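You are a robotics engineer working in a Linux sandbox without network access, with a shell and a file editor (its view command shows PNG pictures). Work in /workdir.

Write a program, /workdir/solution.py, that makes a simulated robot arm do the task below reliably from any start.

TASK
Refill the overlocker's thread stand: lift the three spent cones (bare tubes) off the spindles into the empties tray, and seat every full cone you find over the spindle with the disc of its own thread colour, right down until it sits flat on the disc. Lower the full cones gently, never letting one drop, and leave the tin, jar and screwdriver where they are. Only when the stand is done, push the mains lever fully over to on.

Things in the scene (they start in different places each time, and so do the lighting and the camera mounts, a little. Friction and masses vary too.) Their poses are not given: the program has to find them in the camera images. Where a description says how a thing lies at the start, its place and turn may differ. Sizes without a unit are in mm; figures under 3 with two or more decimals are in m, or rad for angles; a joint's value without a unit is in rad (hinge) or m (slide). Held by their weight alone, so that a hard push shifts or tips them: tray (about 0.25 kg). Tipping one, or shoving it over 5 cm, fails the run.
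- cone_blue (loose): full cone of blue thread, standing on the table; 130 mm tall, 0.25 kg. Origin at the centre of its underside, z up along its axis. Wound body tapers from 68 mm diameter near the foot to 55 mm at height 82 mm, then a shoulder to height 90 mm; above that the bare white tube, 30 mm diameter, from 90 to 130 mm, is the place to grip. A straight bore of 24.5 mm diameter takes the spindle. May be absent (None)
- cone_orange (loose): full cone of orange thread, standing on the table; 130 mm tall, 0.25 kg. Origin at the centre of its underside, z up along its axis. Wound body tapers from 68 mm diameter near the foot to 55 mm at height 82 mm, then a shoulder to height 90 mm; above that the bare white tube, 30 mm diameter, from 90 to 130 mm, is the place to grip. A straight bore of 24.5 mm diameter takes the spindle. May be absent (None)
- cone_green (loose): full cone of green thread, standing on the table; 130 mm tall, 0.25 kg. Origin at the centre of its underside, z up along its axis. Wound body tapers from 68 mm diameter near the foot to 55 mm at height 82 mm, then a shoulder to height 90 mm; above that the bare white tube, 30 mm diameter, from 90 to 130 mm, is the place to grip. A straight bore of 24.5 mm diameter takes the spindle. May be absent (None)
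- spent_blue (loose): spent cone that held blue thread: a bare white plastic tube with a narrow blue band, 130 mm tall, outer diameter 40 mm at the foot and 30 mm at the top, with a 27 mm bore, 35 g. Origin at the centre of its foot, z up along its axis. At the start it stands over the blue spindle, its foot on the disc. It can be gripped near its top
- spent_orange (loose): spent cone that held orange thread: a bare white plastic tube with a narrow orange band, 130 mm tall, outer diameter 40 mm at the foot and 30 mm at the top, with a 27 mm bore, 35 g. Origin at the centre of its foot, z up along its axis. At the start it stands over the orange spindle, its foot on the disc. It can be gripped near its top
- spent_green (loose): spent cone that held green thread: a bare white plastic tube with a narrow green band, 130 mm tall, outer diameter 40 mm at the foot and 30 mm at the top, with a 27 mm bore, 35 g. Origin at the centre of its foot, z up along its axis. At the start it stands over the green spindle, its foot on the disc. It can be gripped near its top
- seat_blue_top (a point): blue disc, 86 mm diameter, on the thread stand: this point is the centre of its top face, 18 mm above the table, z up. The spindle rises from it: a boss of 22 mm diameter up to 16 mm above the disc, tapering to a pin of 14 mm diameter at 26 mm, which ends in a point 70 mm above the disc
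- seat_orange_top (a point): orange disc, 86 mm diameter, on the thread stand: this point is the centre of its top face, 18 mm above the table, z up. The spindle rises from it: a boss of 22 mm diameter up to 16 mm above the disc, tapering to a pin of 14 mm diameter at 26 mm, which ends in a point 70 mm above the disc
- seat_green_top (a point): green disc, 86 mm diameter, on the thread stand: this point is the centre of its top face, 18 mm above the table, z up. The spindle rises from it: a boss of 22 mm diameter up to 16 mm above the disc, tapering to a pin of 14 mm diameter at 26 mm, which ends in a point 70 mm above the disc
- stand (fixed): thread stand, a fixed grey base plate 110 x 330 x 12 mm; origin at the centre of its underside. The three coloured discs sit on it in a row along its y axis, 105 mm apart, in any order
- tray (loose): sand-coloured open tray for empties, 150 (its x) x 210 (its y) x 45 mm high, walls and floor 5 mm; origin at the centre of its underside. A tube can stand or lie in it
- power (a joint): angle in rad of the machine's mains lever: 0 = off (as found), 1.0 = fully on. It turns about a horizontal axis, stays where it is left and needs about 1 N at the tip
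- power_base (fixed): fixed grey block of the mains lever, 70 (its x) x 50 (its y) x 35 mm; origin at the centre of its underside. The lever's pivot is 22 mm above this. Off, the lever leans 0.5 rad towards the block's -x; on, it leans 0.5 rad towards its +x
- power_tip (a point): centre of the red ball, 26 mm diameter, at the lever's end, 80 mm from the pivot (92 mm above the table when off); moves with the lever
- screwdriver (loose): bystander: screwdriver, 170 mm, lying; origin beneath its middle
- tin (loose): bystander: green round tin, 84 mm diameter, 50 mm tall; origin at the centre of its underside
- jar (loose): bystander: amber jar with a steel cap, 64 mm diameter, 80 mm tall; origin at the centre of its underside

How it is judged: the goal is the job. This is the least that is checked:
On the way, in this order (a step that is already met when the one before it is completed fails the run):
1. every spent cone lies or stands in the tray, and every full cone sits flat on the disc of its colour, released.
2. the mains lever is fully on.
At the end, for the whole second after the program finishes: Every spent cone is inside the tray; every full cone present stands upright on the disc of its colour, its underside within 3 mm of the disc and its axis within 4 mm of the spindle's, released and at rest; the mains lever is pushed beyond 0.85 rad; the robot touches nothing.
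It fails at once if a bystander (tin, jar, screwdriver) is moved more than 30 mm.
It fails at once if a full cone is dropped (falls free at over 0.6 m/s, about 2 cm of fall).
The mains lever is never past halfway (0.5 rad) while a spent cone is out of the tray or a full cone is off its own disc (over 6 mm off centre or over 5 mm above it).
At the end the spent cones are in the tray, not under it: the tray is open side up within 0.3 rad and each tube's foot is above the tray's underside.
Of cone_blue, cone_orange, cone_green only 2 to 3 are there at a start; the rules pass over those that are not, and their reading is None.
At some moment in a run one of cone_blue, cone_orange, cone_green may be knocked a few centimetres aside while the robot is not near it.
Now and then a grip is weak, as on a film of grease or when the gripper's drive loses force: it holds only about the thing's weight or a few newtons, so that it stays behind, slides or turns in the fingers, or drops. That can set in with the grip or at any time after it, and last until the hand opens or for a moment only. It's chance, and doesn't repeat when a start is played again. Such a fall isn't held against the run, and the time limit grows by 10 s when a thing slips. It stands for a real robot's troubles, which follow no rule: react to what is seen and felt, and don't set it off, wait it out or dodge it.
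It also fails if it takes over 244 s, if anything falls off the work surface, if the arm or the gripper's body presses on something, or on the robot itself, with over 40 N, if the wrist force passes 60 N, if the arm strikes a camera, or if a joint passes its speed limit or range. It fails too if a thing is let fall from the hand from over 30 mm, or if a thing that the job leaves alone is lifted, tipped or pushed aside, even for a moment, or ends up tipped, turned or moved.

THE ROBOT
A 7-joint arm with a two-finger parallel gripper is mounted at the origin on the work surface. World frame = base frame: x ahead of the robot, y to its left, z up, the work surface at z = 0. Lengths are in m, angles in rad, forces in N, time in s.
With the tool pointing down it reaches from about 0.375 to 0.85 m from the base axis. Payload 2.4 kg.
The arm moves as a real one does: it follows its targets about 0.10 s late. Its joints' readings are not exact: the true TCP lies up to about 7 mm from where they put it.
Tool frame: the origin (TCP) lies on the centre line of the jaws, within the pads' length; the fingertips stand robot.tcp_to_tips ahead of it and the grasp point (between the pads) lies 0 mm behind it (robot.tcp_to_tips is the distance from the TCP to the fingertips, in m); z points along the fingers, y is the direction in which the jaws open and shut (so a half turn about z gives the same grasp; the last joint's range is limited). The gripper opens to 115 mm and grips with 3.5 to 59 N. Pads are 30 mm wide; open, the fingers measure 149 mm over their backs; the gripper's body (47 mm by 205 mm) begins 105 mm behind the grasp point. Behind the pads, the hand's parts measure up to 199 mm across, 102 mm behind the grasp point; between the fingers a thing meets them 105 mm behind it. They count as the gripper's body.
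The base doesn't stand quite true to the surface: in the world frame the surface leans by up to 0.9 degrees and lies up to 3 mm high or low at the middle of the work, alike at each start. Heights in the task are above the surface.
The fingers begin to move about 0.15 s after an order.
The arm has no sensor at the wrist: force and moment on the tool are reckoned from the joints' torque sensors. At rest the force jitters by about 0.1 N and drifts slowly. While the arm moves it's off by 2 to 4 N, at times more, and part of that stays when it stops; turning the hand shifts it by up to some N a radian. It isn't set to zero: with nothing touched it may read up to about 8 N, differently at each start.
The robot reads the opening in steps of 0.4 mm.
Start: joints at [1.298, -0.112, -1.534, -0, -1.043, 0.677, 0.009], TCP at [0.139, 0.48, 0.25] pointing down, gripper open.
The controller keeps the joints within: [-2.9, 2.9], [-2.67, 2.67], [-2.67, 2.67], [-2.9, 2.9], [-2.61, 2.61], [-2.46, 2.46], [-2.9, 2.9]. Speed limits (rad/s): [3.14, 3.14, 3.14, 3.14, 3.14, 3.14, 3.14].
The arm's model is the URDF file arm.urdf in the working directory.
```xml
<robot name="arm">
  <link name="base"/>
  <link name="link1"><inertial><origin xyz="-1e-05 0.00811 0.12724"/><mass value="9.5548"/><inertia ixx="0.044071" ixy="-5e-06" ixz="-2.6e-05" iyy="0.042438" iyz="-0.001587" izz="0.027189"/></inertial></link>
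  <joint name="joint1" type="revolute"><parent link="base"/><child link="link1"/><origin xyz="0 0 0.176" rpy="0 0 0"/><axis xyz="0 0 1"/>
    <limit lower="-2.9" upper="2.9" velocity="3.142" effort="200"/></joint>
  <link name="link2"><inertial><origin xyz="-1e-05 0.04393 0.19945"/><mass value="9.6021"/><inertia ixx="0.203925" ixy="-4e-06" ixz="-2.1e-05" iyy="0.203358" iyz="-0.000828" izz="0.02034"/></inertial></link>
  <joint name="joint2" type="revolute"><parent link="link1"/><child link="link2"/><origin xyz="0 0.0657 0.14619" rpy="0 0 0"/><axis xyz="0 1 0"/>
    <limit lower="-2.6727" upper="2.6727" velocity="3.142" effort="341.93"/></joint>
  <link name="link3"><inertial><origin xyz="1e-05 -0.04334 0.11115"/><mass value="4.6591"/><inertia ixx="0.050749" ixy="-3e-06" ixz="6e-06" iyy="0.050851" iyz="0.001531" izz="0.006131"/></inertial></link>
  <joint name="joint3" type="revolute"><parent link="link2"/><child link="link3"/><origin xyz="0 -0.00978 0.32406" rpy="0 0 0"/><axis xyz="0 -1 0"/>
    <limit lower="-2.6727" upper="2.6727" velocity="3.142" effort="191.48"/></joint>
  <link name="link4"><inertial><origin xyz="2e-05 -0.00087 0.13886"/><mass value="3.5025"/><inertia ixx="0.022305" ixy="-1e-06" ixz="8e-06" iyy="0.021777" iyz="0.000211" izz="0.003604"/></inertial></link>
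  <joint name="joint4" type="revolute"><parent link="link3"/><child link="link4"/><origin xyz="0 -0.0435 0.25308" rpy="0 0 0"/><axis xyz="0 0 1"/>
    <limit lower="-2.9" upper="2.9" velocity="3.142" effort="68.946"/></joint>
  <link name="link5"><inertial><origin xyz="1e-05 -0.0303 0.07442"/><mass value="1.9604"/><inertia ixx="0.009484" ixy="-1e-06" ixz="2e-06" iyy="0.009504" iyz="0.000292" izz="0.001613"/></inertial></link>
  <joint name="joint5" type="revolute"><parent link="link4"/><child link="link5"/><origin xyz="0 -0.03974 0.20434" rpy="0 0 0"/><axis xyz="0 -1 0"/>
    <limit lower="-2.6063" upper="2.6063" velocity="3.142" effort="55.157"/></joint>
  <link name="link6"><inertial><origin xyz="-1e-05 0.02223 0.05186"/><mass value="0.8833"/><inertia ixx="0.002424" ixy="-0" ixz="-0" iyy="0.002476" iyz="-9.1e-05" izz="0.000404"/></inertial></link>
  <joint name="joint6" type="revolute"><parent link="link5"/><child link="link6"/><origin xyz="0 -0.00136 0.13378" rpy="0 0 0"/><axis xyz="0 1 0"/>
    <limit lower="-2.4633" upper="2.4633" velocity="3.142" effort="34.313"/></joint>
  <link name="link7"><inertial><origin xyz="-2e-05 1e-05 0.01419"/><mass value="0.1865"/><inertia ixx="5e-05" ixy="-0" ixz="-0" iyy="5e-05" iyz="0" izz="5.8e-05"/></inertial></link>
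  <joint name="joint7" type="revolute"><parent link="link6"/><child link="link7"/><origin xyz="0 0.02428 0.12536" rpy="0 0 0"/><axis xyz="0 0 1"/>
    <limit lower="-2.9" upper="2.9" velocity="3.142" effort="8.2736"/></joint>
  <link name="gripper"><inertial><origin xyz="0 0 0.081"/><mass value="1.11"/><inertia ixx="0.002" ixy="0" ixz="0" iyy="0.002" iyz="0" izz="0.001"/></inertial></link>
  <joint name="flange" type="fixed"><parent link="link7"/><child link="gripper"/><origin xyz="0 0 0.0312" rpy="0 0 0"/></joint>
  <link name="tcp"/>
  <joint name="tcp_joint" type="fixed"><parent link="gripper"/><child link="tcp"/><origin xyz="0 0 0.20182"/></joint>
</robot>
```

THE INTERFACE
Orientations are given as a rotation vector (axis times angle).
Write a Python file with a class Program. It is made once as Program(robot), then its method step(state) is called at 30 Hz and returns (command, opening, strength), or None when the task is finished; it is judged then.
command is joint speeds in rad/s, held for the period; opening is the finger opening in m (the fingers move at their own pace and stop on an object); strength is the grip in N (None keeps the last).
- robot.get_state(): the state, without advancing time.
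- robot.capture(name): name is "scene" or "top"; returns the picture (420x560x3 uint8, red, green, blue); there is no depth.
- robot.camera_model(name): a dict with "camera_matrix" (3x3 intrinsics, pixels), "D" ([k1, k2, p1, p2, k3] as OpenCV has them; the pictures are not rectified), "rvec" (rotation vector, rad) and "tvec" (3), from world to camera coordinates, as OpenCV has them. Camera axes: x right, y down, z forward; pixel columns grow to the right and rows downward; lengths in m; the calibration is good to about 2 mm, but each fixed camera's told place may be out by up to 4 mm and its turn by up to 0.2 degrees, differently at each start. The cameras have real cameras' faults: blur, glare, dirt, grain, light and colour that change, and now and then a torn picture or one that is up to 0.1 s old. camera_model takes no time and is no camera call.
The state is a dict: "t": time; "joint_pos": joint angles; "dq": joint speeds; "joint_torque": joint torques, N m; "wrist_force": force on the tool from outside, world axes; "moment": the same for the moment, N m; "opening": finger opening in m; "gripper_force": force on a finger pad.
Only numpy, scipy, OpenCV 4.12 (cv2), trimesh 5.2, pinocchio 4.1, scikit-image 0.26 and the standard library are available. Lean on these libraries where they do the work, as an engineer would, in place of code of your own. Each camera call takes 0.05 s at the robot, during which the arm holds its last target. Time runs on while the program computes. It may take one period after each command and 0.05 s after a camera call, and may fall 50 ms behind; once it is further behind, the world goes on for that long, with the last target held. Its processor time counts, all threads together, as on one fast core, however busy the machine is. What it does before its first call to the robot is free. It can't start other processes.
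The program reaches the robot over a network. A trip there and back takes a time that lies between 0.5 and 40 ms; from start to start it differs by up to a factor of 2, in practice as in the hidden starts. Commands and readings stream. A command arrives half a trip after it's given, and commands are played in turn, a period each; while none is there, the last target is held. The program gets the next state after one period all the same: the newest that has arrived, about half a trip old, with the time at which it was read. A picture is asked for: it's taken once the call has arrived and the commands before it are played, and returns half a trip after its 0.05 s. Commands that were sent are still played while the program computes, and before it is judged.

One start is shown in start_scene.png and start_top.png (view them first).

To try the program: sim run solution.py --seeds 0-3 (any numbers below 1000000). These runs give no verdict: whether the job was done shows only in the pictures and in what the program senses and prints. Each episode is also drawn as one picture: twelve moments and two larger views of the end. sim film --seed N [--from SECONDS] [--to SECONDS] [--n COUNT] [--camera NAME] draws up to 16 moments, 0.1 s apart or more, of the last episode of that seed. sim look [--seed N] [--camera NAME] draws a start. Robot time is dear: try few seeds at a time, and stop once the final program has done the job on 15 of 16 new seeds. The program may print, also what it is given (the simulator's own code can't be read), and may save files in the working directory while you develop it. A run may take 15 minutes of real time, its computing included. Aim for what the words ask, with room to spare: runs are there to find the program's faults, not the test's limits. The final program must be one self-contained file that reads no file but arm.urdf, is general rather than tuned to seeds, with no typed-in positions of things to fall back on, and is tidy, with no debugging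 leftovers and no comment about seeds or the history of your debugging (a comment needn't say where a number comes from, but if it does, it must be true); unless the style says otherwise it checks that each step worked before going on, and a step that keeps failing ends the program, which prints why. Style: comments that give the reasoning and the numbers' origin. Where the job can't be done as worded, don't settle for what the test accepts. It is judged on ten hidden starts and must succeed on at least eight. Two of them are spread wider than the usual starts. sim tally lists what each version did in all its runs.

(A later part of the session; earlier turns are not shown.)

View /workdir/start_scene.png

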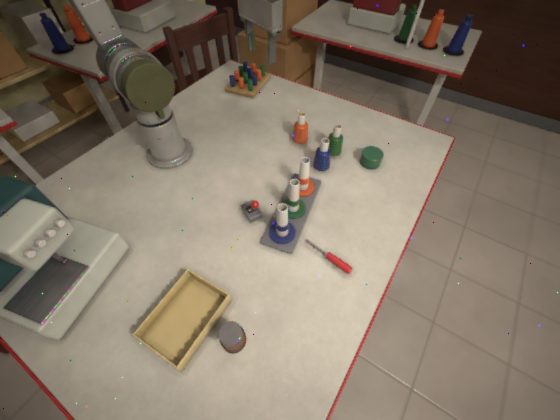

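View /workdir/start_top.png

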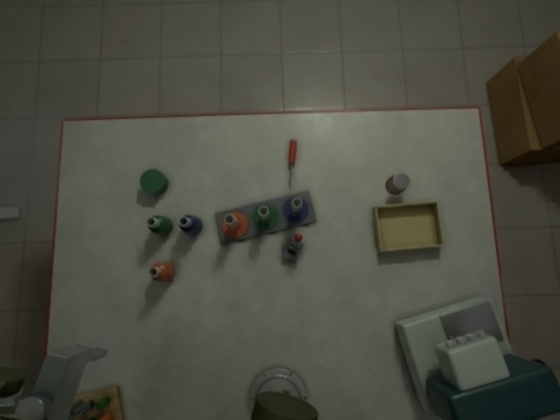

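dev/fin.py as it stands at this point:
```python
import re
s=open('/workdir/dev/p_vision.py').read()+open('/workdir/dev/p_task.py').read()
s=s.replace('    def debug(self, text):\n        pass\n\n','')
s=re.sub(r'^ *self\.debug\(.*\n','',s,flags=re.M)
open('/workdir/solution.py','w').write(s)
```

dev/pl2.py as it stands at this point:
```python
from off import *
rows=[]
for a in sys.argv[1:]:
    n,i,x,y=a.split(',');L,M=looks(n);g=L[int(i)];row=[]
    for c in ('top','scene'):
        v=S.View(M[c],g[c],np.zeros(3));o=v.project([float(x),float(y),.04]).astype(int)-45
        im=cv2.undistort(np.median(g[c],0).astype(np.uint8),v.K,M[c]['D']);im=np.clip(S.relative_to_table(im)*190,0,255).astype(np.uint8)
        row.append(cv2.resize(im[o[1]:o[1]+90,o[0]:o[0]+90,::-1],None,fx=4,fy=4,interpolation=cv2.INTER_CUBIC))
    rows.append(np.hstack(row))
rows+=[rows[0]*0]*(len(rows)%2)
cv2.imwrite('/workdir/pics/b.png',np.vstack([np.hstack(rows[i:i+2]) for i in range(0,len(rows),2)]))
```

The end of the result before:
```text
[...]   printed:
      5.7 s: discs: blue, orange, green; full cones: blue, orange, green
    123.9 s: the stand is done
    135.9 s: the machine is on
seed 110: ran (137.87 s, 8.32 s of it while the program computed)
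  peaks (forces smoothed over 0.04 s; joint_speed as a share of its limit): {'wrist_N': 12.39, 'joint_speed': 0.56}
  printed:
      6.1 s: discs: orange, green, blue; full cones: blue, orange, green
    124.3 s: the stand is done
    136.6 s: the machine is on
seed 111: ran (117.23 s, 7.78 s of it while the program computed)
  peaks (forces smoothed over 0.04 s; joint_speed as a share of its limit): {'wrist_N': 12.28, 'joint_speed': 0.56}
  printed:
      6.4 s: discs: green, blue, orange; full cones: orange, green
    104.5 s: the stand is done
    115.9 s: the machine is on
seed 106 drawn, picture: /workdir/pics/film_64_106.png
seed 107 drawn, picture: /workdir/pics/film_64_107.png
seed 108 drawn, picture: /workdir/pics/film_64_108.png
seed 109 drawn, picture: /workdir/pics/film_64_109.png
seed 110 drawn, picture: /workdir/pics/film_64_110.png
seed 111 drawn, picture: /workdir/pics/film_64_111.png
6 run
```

```bash
cd /workdir; cat > dev/ends.py <<'E'
import sys,glob,cv2,numpy as np
rows=[]
for s in sys.argv[1:]:
    f=max(glob.glob('pics/film_*_%s.png'%s),key=lambda f:int(f.split('_')[1]));im=cv2.imread(f)
    a=cv2.resize(im[150:150+1,:1],(1,1))
    first=cv2.resize(im[45:215,55:245],(380,340),interpolation=cv2.INTER_CUBIC)
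    r=np.hstack([first,im[765:1105,700:1080],im[740:1080,100:520]]);cv2.putText(r,s,(5,20),0,.7,(0,255,255),2);rows.append(r)
im=np.vstack(rows);cv2.imwrite('pics/ends.png',(255*(im/255.)**.75).astype(np.uint8))
E
python3 dev/ends.py 106 107 108; cp pics/ends.png pics/ends1.png; python3 dev/ends.py 109 110 111
```

View /workdir/pics/ends1.png

View /workdir/pics/ends.png

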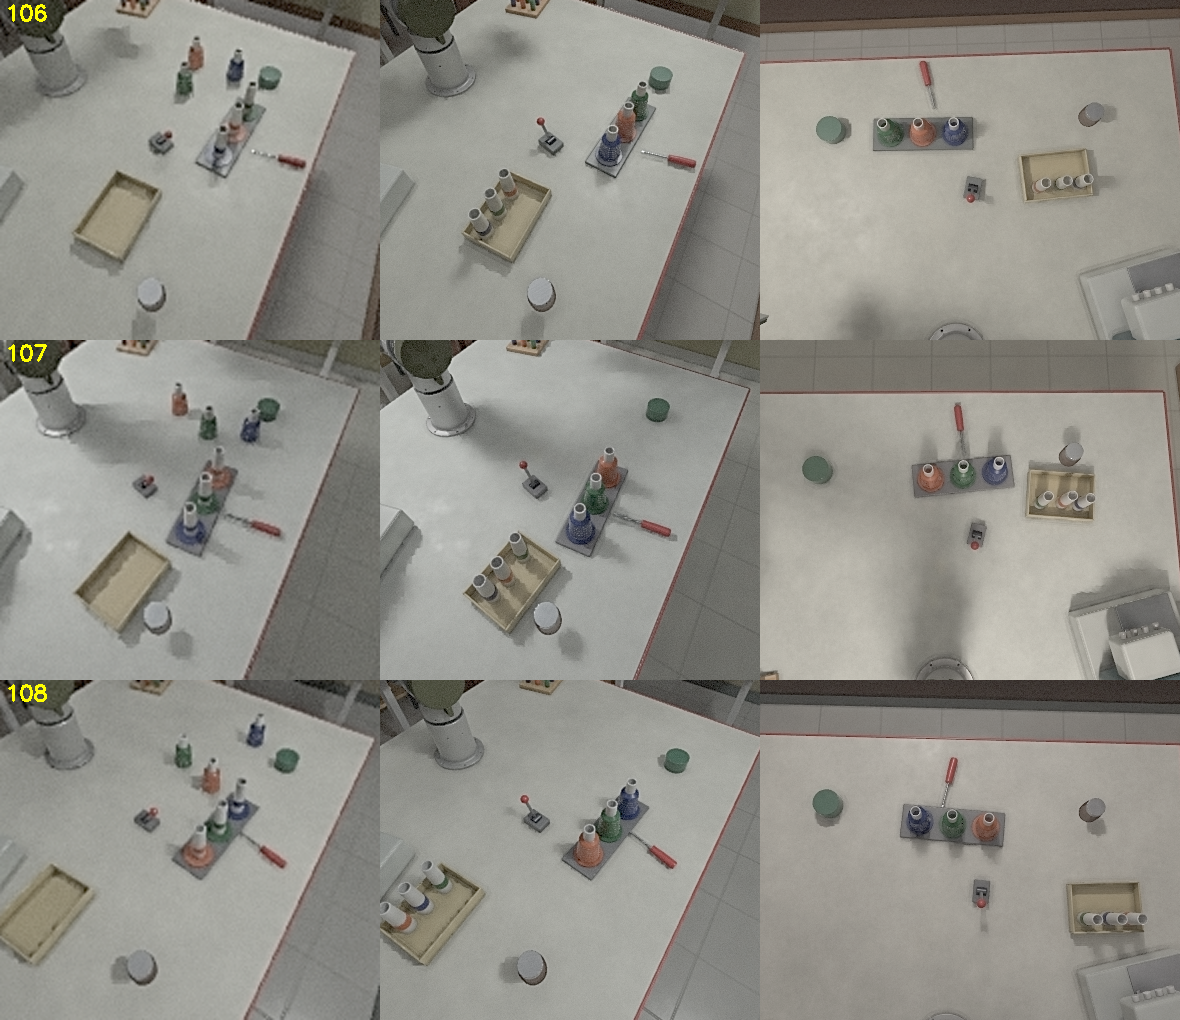

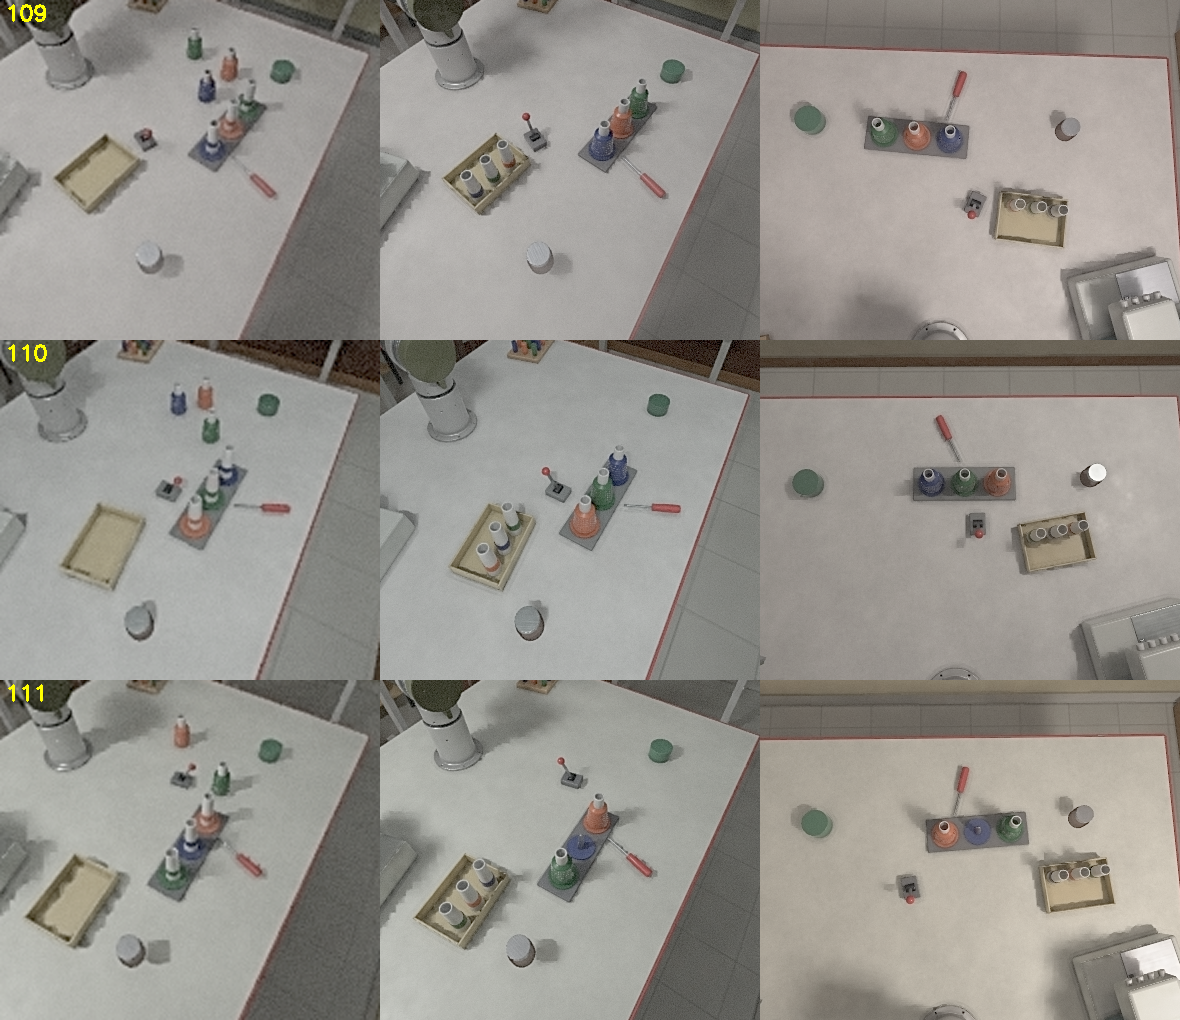

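```bash
cd /workdir; sim run solution.py --seeds 112-116 2>&1 | tee data/final2.log; python3 dev/ends.py 112 113 114; cp pics/ends.png pics/ends1.png; python3 dev/ends.py 115 116
```

View /workdir/pics/ends1.png

View /workdir/pics/ends.png

```text
seed 112: ran (117.72 s, 8.28 s of it while the program computed)
  peaks (forces smoothed over 0.04 s; joint_speed as a share of its limit): {'wrist_N': 12.15, 'joint_speed': 0.56}
  printed:
      7.0 s: discs: blue, green, orange; full cones: blue, orange
    105.4 s: the stand is done
    116.4 s: the machine is on
seed 113: ran (139.61 s, 8.49 s of it while the program computed)
  peaks (forces smoothed over 0.04 s; joint_speed as a share of its limit): {'wrist_N': 12.62, 'joint_speed': 0.56}
  printed:
      6.3 s: discs: blue, orange, green; full cones: blue, orange, green
    126.5 s: the stand is done
    138.3 s: the machine is on
seed 114: ran (154.09 s, 8.68 s of it while the program computed)
  peaks (forces smoothed over 0.04 s; joint_speed as a share of its limit): {'wrist_N': 10.72, 'joint_speed': 0.56}
  printed:
      5.6 s: discs: orange, blue, green; full cones: blue, orange, green
     27.7 s: blue spent cone: it slipped out of the fingers
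    140.9 s: the stand is done
    152.8 s: the machine is on
seed 115: ran (137.43 s, 7.07 s of it while the program computed)
  peaks (forces smoothed over 0.04 s; joint_speed as a share of its limit): {'wrist_N': 12.63, 'joint_speed': 0.56}
  printed:
      5.0 s: discs: orange, green, blue; full cones: blue, orange, green
    124.0 s: the stand is done
    136.1 s: the machine is on
seed 116: ran (118.98 s, 7.65 s of it while the program computed)
  peaks (forces smoothed over 0.04 s; joint_speed as a share of its limit): {'wrist_N': 10.9, 'joint_speed': 0.63}
  printed:
      6.3 s: discs: blue, green, orange; full cones: blue, orange
     15.8 s: the pads press with only 0.8 N; gripping again
    105.9 s: the stand is done
    117.7 s: the machine is on
seed 112 drawn, picture: /workdir/pics/film_69_112.png
seed 113 drawn, picture: /workdir/pics/film_69_113.png
seed 114 drawn, picture: /workdir/pics/film_69_114.png
seed 115 drawn, picture: /workdir/pics/film_69_115.png
seed 116 drawn, picture: /workdir/pics/film_69_116.png
5 run
```

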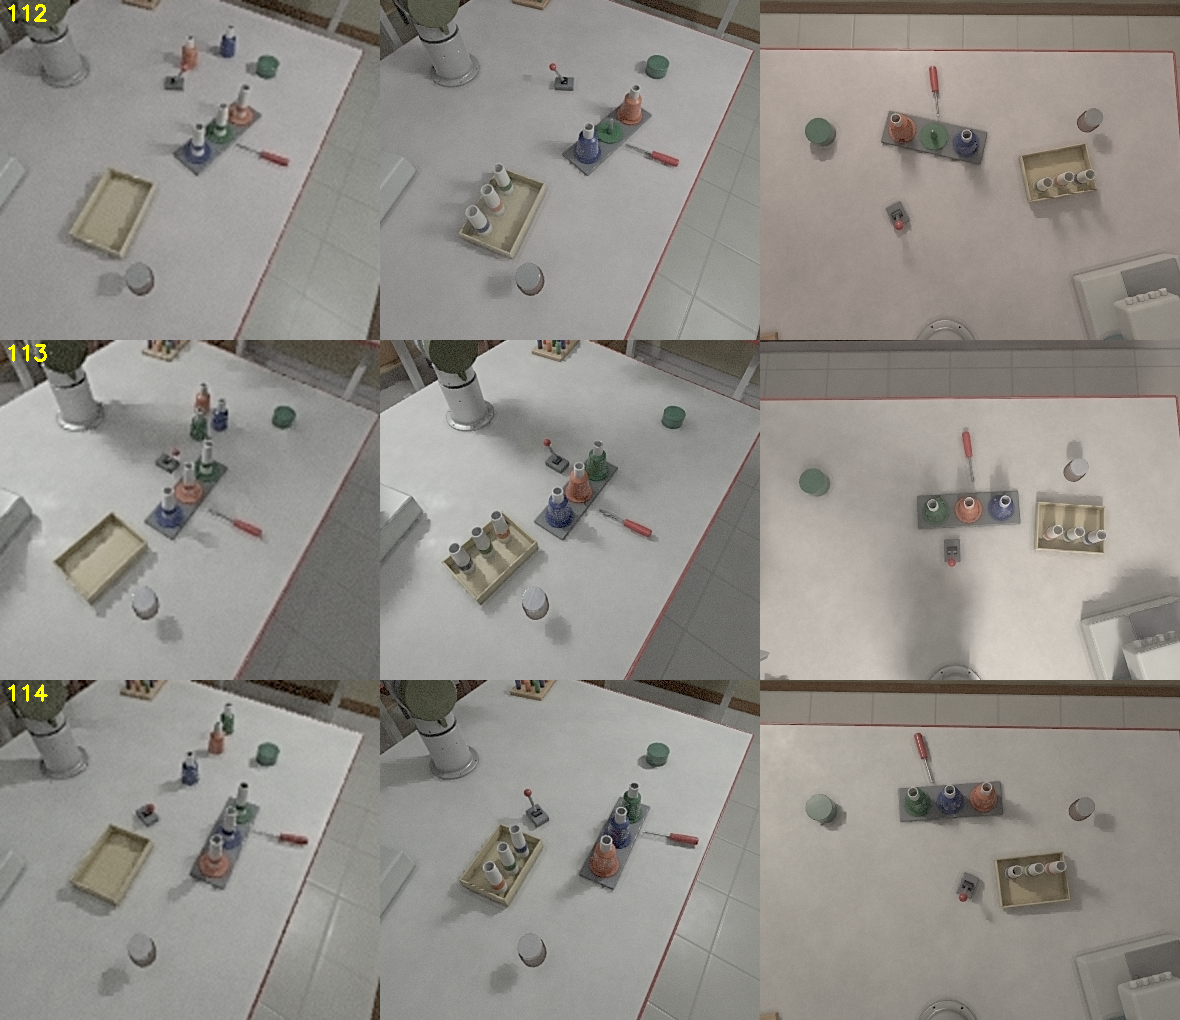

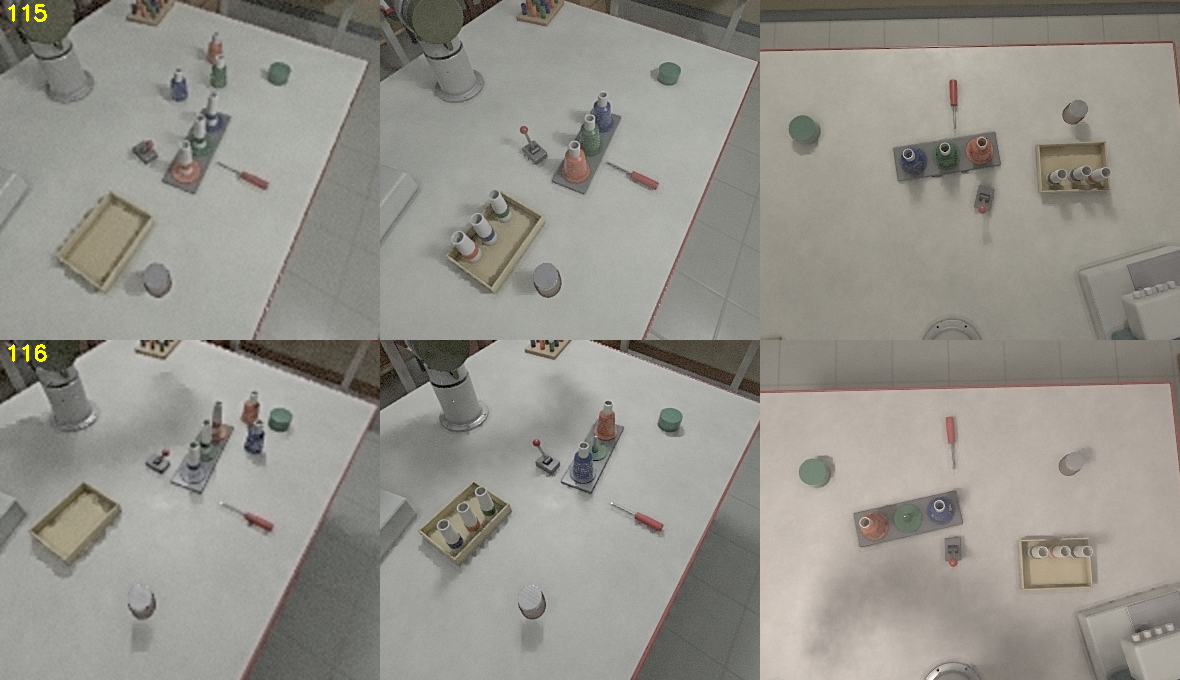

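```bash
cd /workdir; sim run solution.py --seeds 117-121 2>&1 | tee data/final3.log; python3 dev/ends.py 117 118 119; cp pics/ends.png pics/ends1.png; python3 dev/ends.py 120 121
```

View /workdir/pics/ends1.png

View /workdir/pics/ends.png

```text
seed 117: ran (127.17 s, 7.18 s of it while the program computed)
  peaks (forces smoothed over 0.04 s; joint_speed as a share of its limit): {'wrist_N': 12.89, 'joint_speed': 0.56}
  printed:
      5.3 s: discs: orange, blue, green; full cones: orange, green
    114.2 s: the stand is done
    125.8 s: the machine is on
seed 118: ran (137.42 s, 7.81 s of it while the program computed)
  peaks (forces smoothed over 0.04 s; joint_speed as a share of its limit): {'wrist_N': 12.85, 'joint_speed': 0.56}
  printed:
      5.6 s: discs: blue, green, orange; full cones: blue, orange, green
    124.2 s: the stand is done
    136.1 s: the machine is on
seed 119: ran (149.36 s, 8.57 s of it while the program computed)
  peaks (forces smoothed over 0.04 s; joint_speed as a share of its limit): {'wrist_N': 12.82, 'joint_speed': 0.56}
  printed:
      5.5 s: discs: blue, orange, green; full cones: blue, orange, green
     71.0 s: green full cone: it slipped out of the fingers
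    136.5 s: the stand is done
    148.1 s: the machine is on
seed 120: ran (116.32 s, 6.97 s of it while the program computed)
  peaks (forces smoothed over 0.04 s; joint_speed as a share of its limit): {'wrist_N': 12.19, 'joint_speed': 0.56}
  printed:
      5.6 s: discs: blue, orange, green; full cones: blue, orange
    103.1 s: the stand is done
    115.0 s: the machine is on
seed 121: ran (134.53 s, 8.04 s of it while the program computed)
  peaks (forces smoothed over 0.04 s; joint_speed as a share of its limit): {'wrist_N': 11.38, 'joint_speed': 0.56}
  printed:
      6.0 s: discs: orange, blue, green; full cones: blue, orange, green
     64.1 s: the pads press with only 6.2 N; gripping again
     82.8 s: the pads press with only 3.8 N; gripping again
    122.1 s: the stand is done
    133.2 s: the machine is on
seed 117 drawn, picture: /workdir/pics/film_74_117.png
seed 118 drawn, picture: /workdir/pics/film_74_118.png
seed 119 drawn, picture: /workdir/pics/film_74_119.png
seed 120 drawn, picture: /workdir/pics/film_74_120.png
seed 121 drawn, picture: /workdir/pics/film_74_121.png
5 run
```

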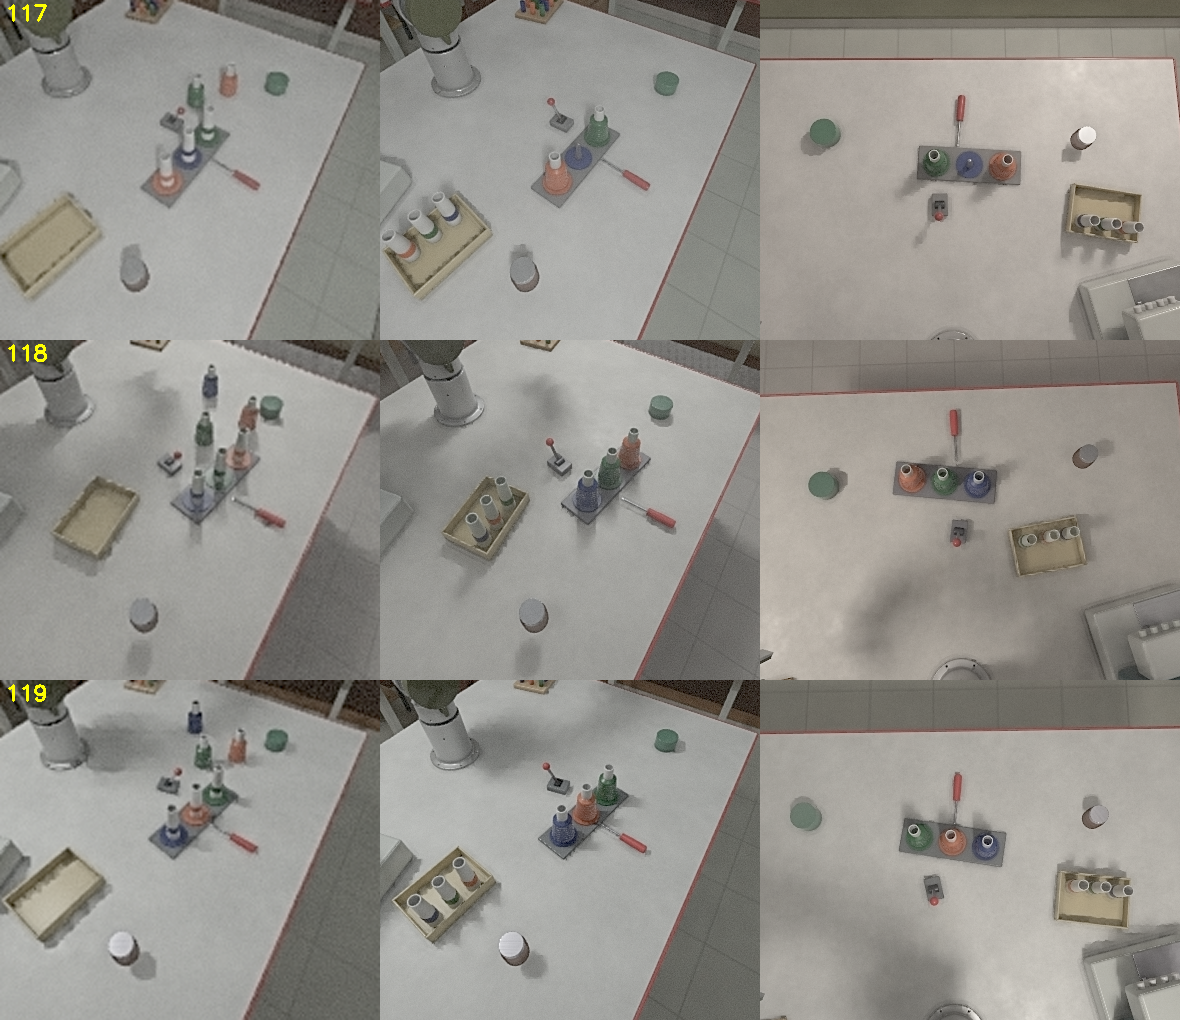

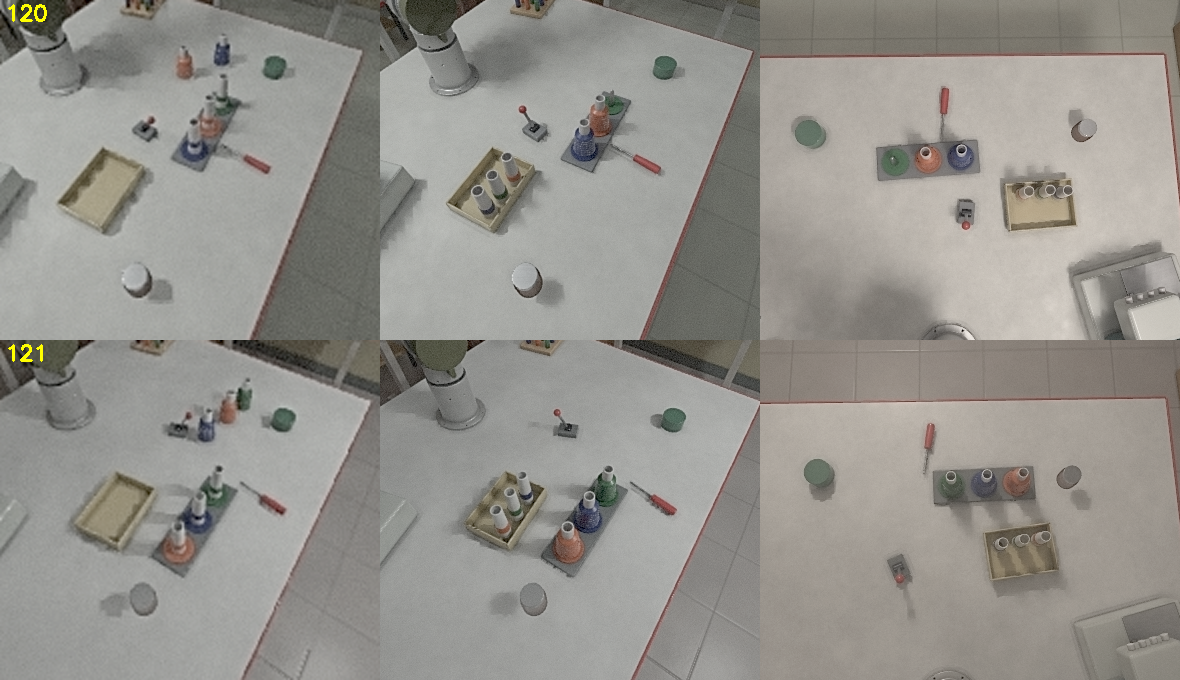

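```bash
cd /workdir; sim tally; grep -n -i -E "debug|seed|pickle|open\(\"|TODO" solution.py; wc -l solution.py; python3 -m pyflakes solution.py 2>&1 | head; sim film --seed 119 --from 68.5 --to 72 --n 8; sim film --seed 114 --from 25.5 --to 29 --n 8
```

```text
version 1, dev/grab.py: 2 runs, on seeds 0-1; peak wrist force 1 N, highest fall 0 mm, largest shift of a thing to be left alone 0 mm
version 2, dev/grab.py: 31 runs, on seeds 2-31,100; peak wrist force 1 N, highest fall 0 mm, largest shift of a thing to be left alone 0 mm
version 3, dev/exp1.py: 1 runs, on seeds 3; peak wrist force 73 N, highest fall 0 mm, largest shift of a thing to be left alone 0 mm
version 4, dev/exp1.py: 1 runs, on seeds 3; peak wrist force 21 N, highest fall 0 mm, largest shift of a thing to be left alone 0 mm
version 5, dev/try.py: 2 runs, on seeds 0-1; peak wrist force 12 N, highest fall 92 mm, largest shift of a thing to be left alone 0 mm
version 6, dev/try.py: 4 runs, on seeds 2-5; peak wrist force 14 N, highest fall 0 mm, largest shift of a thing to be left alone 0 mm
version 7, dev/try.py: 2 runs, on seeds 6-7; peak wrist force 11 N, highest fall 83 mm, largest shift of a thing to be left alone 0 mm
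version 8, dev/try.py: 3 runs, on seeds 8-10; peak wrist force 17 N, highest fall 104 mm, largest shift of a thing to be left alone 0 mm
version 9, dev/try.py: 3 runs, on seeds 8-10; peak wrist force 12 N, highest fall 99 mm, largest shift of a thing to be left alone 0 mm
version 10, dev/try.py: 3 runs, on seeds 10-12; peak wrist force 14 N, highest fall 73 mm, largest shift of a thing to be left alone 7 mm
version 11, solution.py: 6 runs, on seeds 100-105; peak wrist force 13 N, highest fall 0 mm, largest shift of a thing to be left alone 0 mm
version 12, solution.py as it stands: 16 runs, on seeds 106-121; peak wrist force 15 N, highest fall 0 mm, largest shift of a thing to be left alone 4 mm
1410 solution.py
picture: /workdir/pics/part_5_119.png
picture: /workdir/pics/part_6_114.png
```

```bash
cd /workdir; sim tally --help; sim film --help; sim film --seed 107 --n 2 --camera top; python3 -c "
import cv2,glob,os
f=max(glob.glob('pics/part_*'),key=os.path.getmtime);print(f,cv2.imread(f).shape)"
```

View /workdir/pics/part_5_119.png

View /workdir/pics/part_6_114.png

```text
usage: sim tally [-h] [program]

positional arguments:
  program

options:
  -h, --help  show this help message and exit
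usage: sim film [-h] [--seed SEED] [--from START] [--to STOP] [--n N]
                [--camera CAMERA]

options:
  -h, --help       show this help message and exit
  --seed SEED
  --from START
  --to STOP
  --n N
  --camera CAMERA
picture: /workdir/pics/part_7_107.png
pics/part_7_107.png (450, 1200, 3)
```

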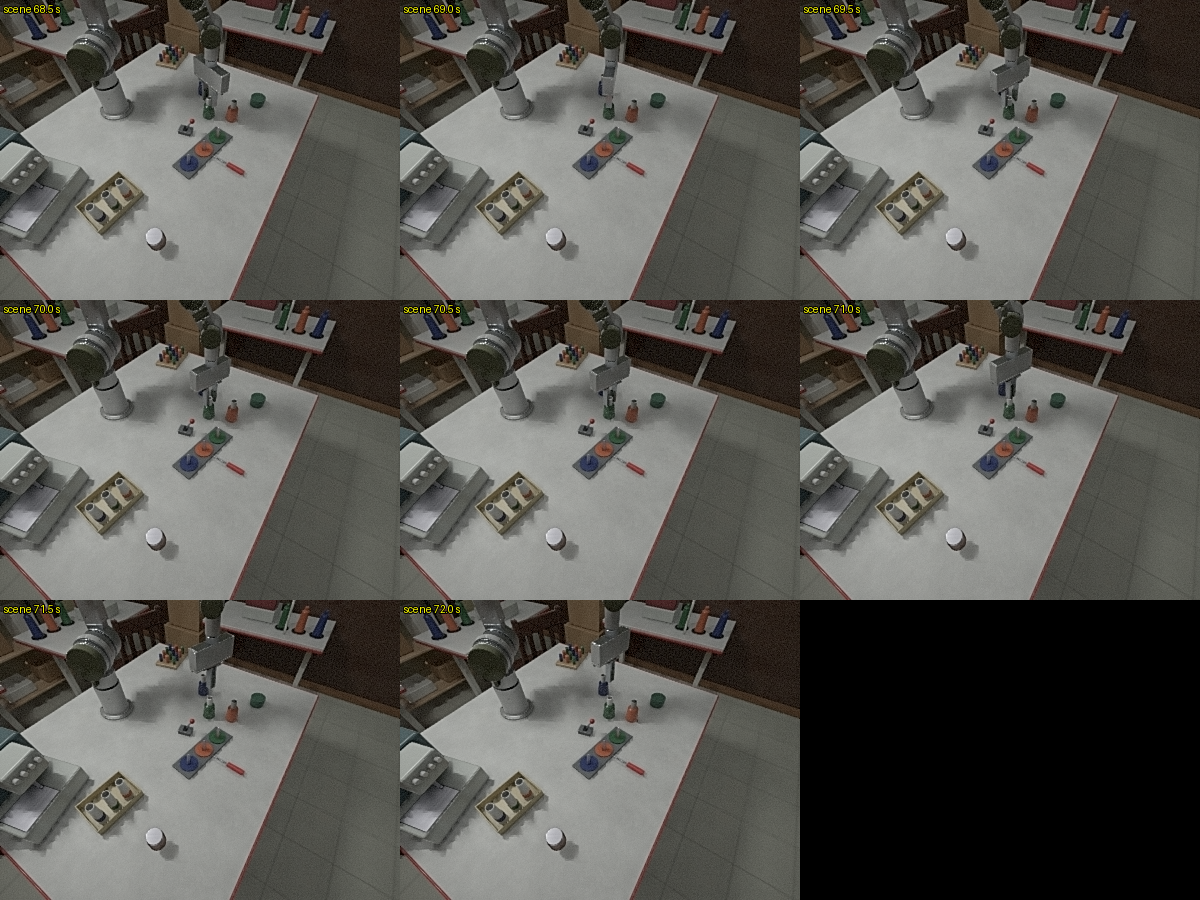

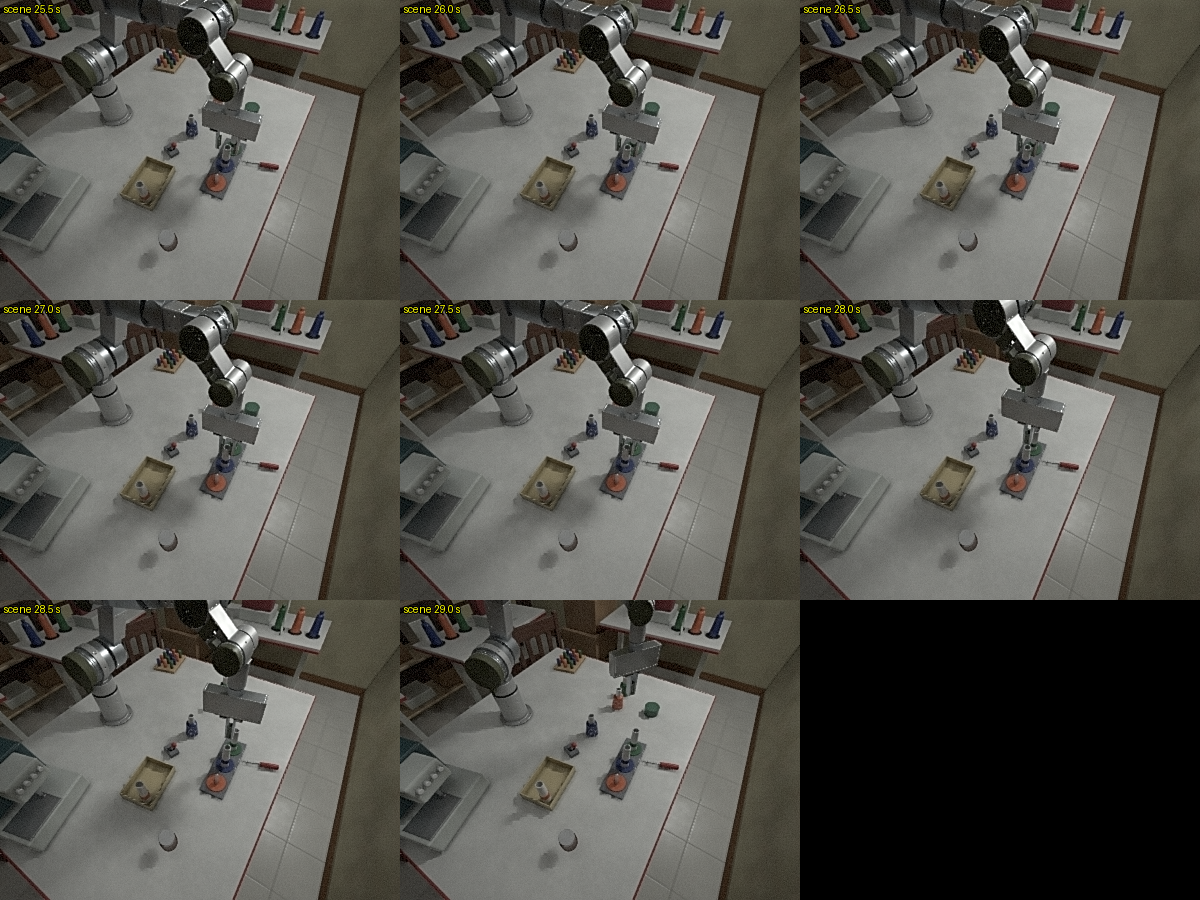

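```bash
cd /workdir; mkdir -p data/se; for s in $(seq 106 121); do f=$(sim film --seed $s --n 2 --camera top | sed 's/picture: //'); cp $f data/se/$s.png; done
python3 - <<'E'
import cv2,numpy as np
T=[]
for s in range(106,122):
    im=cv2.imread(f'data/se/{s}.png').astype(np.float32);a,b=im[:,:600],im[:,600:]
    a,b=[cv2.GaussianBlur(x,(0,0),1) for x in (a,b)]
    a,b=[x/cv2.GaussianBlur(x,(0,0),15) for x in (a,b)]
    d=np.clip(128+400*(b-a),0,255).astype(np.uint8)[120:320,100:500].copy();cv2.putText(d,str(s),(3,15),0,.5,(0,255,255),1);T.append(d)
cv2.imwrite('pics/b.png',np.vstack([np.hstack(T[i:i+4]) for i in range(0,16,4)]))
E
```

View /workdir/pics/b.png

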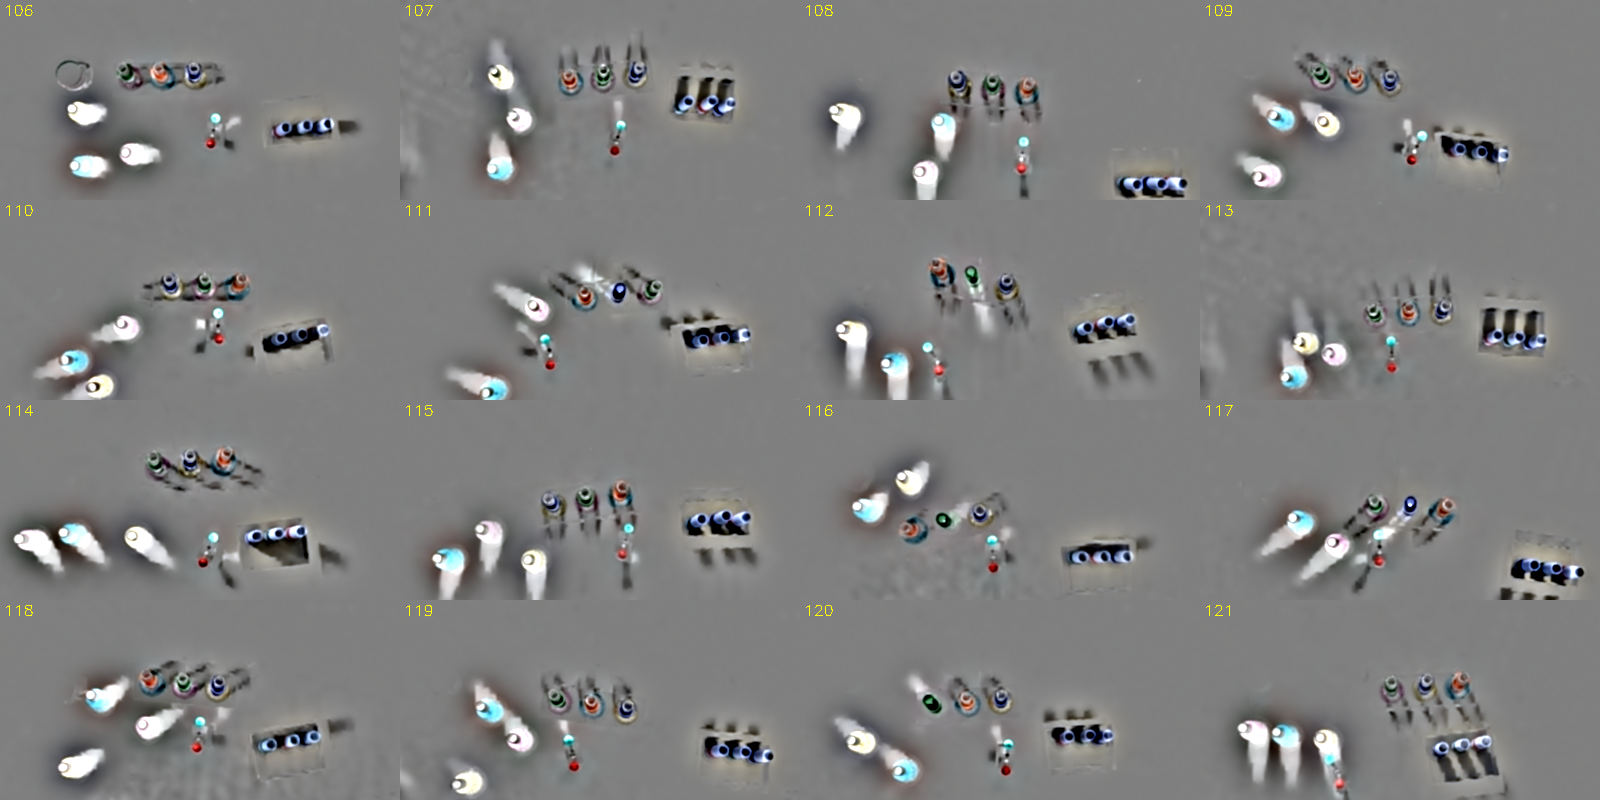

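```bash
cd /workdir; sim film --seed 106 --n 16 --camera top; cp $(ls -t pics/part_*106.png | head -1) pics/a.png; python3 - <<'E'
import cv2,numpy as np
im=cv2.imread('pics/a.png');print(im.shape)
w=300;h=225
T=[cv2.resize(np.vstack([im[r*h:r*h+14,c*w:c*w+75],im[r*h+75:r*h+160,c*w+65:c*w+140]]),None,fx=2.6,fy=2.6,interpolation=cv2.INTER_CUBIC) for r in range(4) for c in range(4)]
cv2.imwrite('pics/b.png',np.vstack([np.hstack(T[:8]),np.hstack(T[8:])]))
E
```

View /workdir/pics/b.png

```text
picture: /workdir/pics/part_24_106.png
(900, 1200, 3)
```

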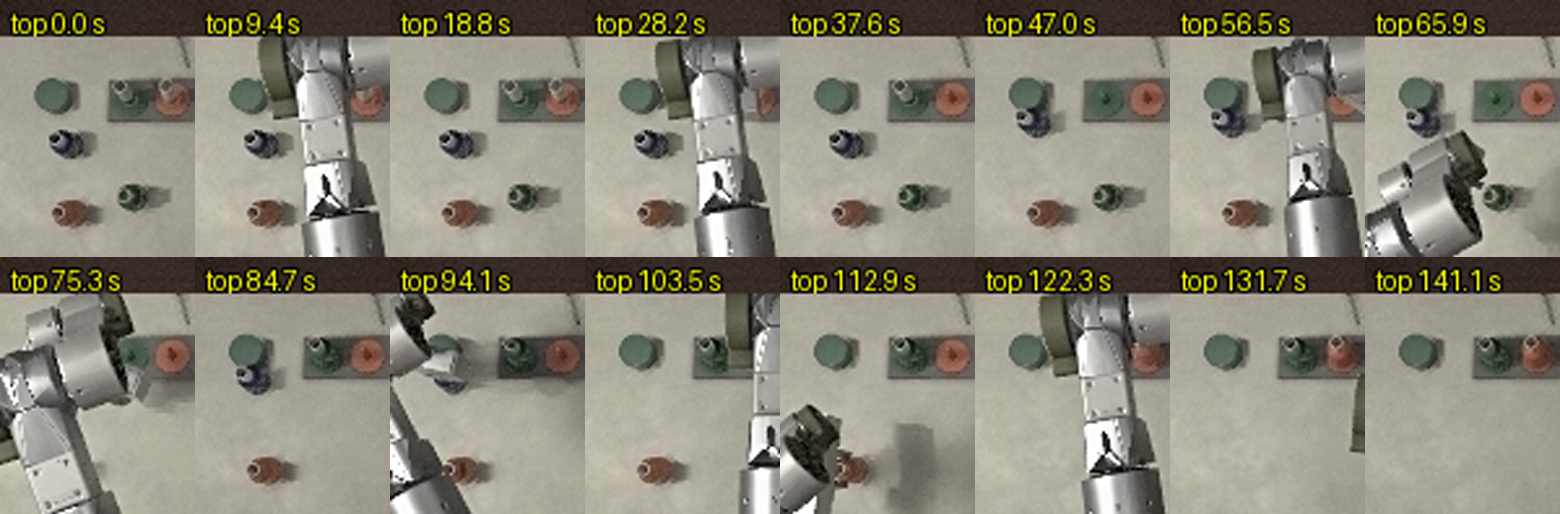

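```bash
cd /workdir; i=0; for r in "0 37.6" "37.6 84.7" "84.7 141"; do set -- $r; f=$(sim film --seed 106 --from $1 --to $2 --n 2 --camera top | sed 's/picture: //'); cp $f data/se/x$i.png; i=$((i+1)); done
python3 - <<'E'
import cv2,numpy as np
T=[]
for i in range(3):
    im=cv2.imread(f'data/se/x{i}.png').astype(np.float32);a,b=im[165:250,140:220],im[165:250,740:820]
    A,B=[cv2.GaussianBlur(x,(0,0),.8) for x in (a,b)]
    d=np.clip(128+4*(B-A),0,255)
    T.append(cv2.resize(np.vstack([a,b,d]).astype(np.uint8),None,fx=4,fy=4,interpolation=cv2.INTER_CUBIC))
cv2.imwrite('pics/b.png',np.hstack(T))
E
```

View /workdir/pics/b.png

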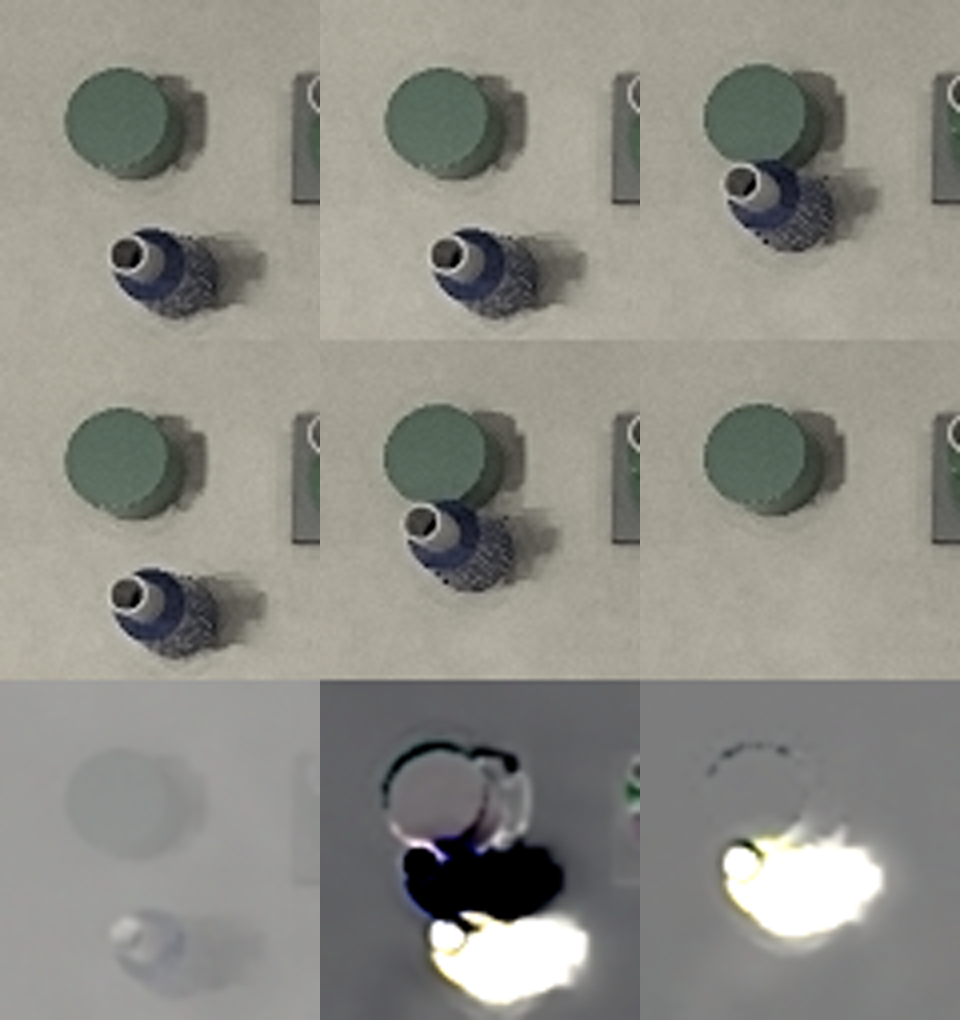

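```bash
cd /workdir; python3 - <<'E'
import cv2,numpy as np
for i,n in enumerate(('before knock','knock','pick-up')):
    im=cv2.imread(f'data/se/x{i}.png',0).astype(np.float32)
    a,b=[cv2.GaussianBlur(im[176:196,150+o:184+o],(0,0),.7) for o in (0,600)]
    _,w=cv2.findTransformECC(a,b,np.eye(2,3,dtype=np.float32),cv2.MOTION_TRANSLATION,(3,200,1e-6),None,1)
    print(n,round(float(np.hypot(*w[:,2]))*84/26,1),'mm')
E
python3 dev/fin.py; sim tally | tail -1
```

```text
before knock 0.0 mm
knock 2.8 mm
pick-up 0.3 mm
version 12, solution.py as it stands: 16 runs, on seeds 106-121; peak wrist force 15 N, highest fall 0 mm, largest shift of a thing to be left alone 4 mm
```

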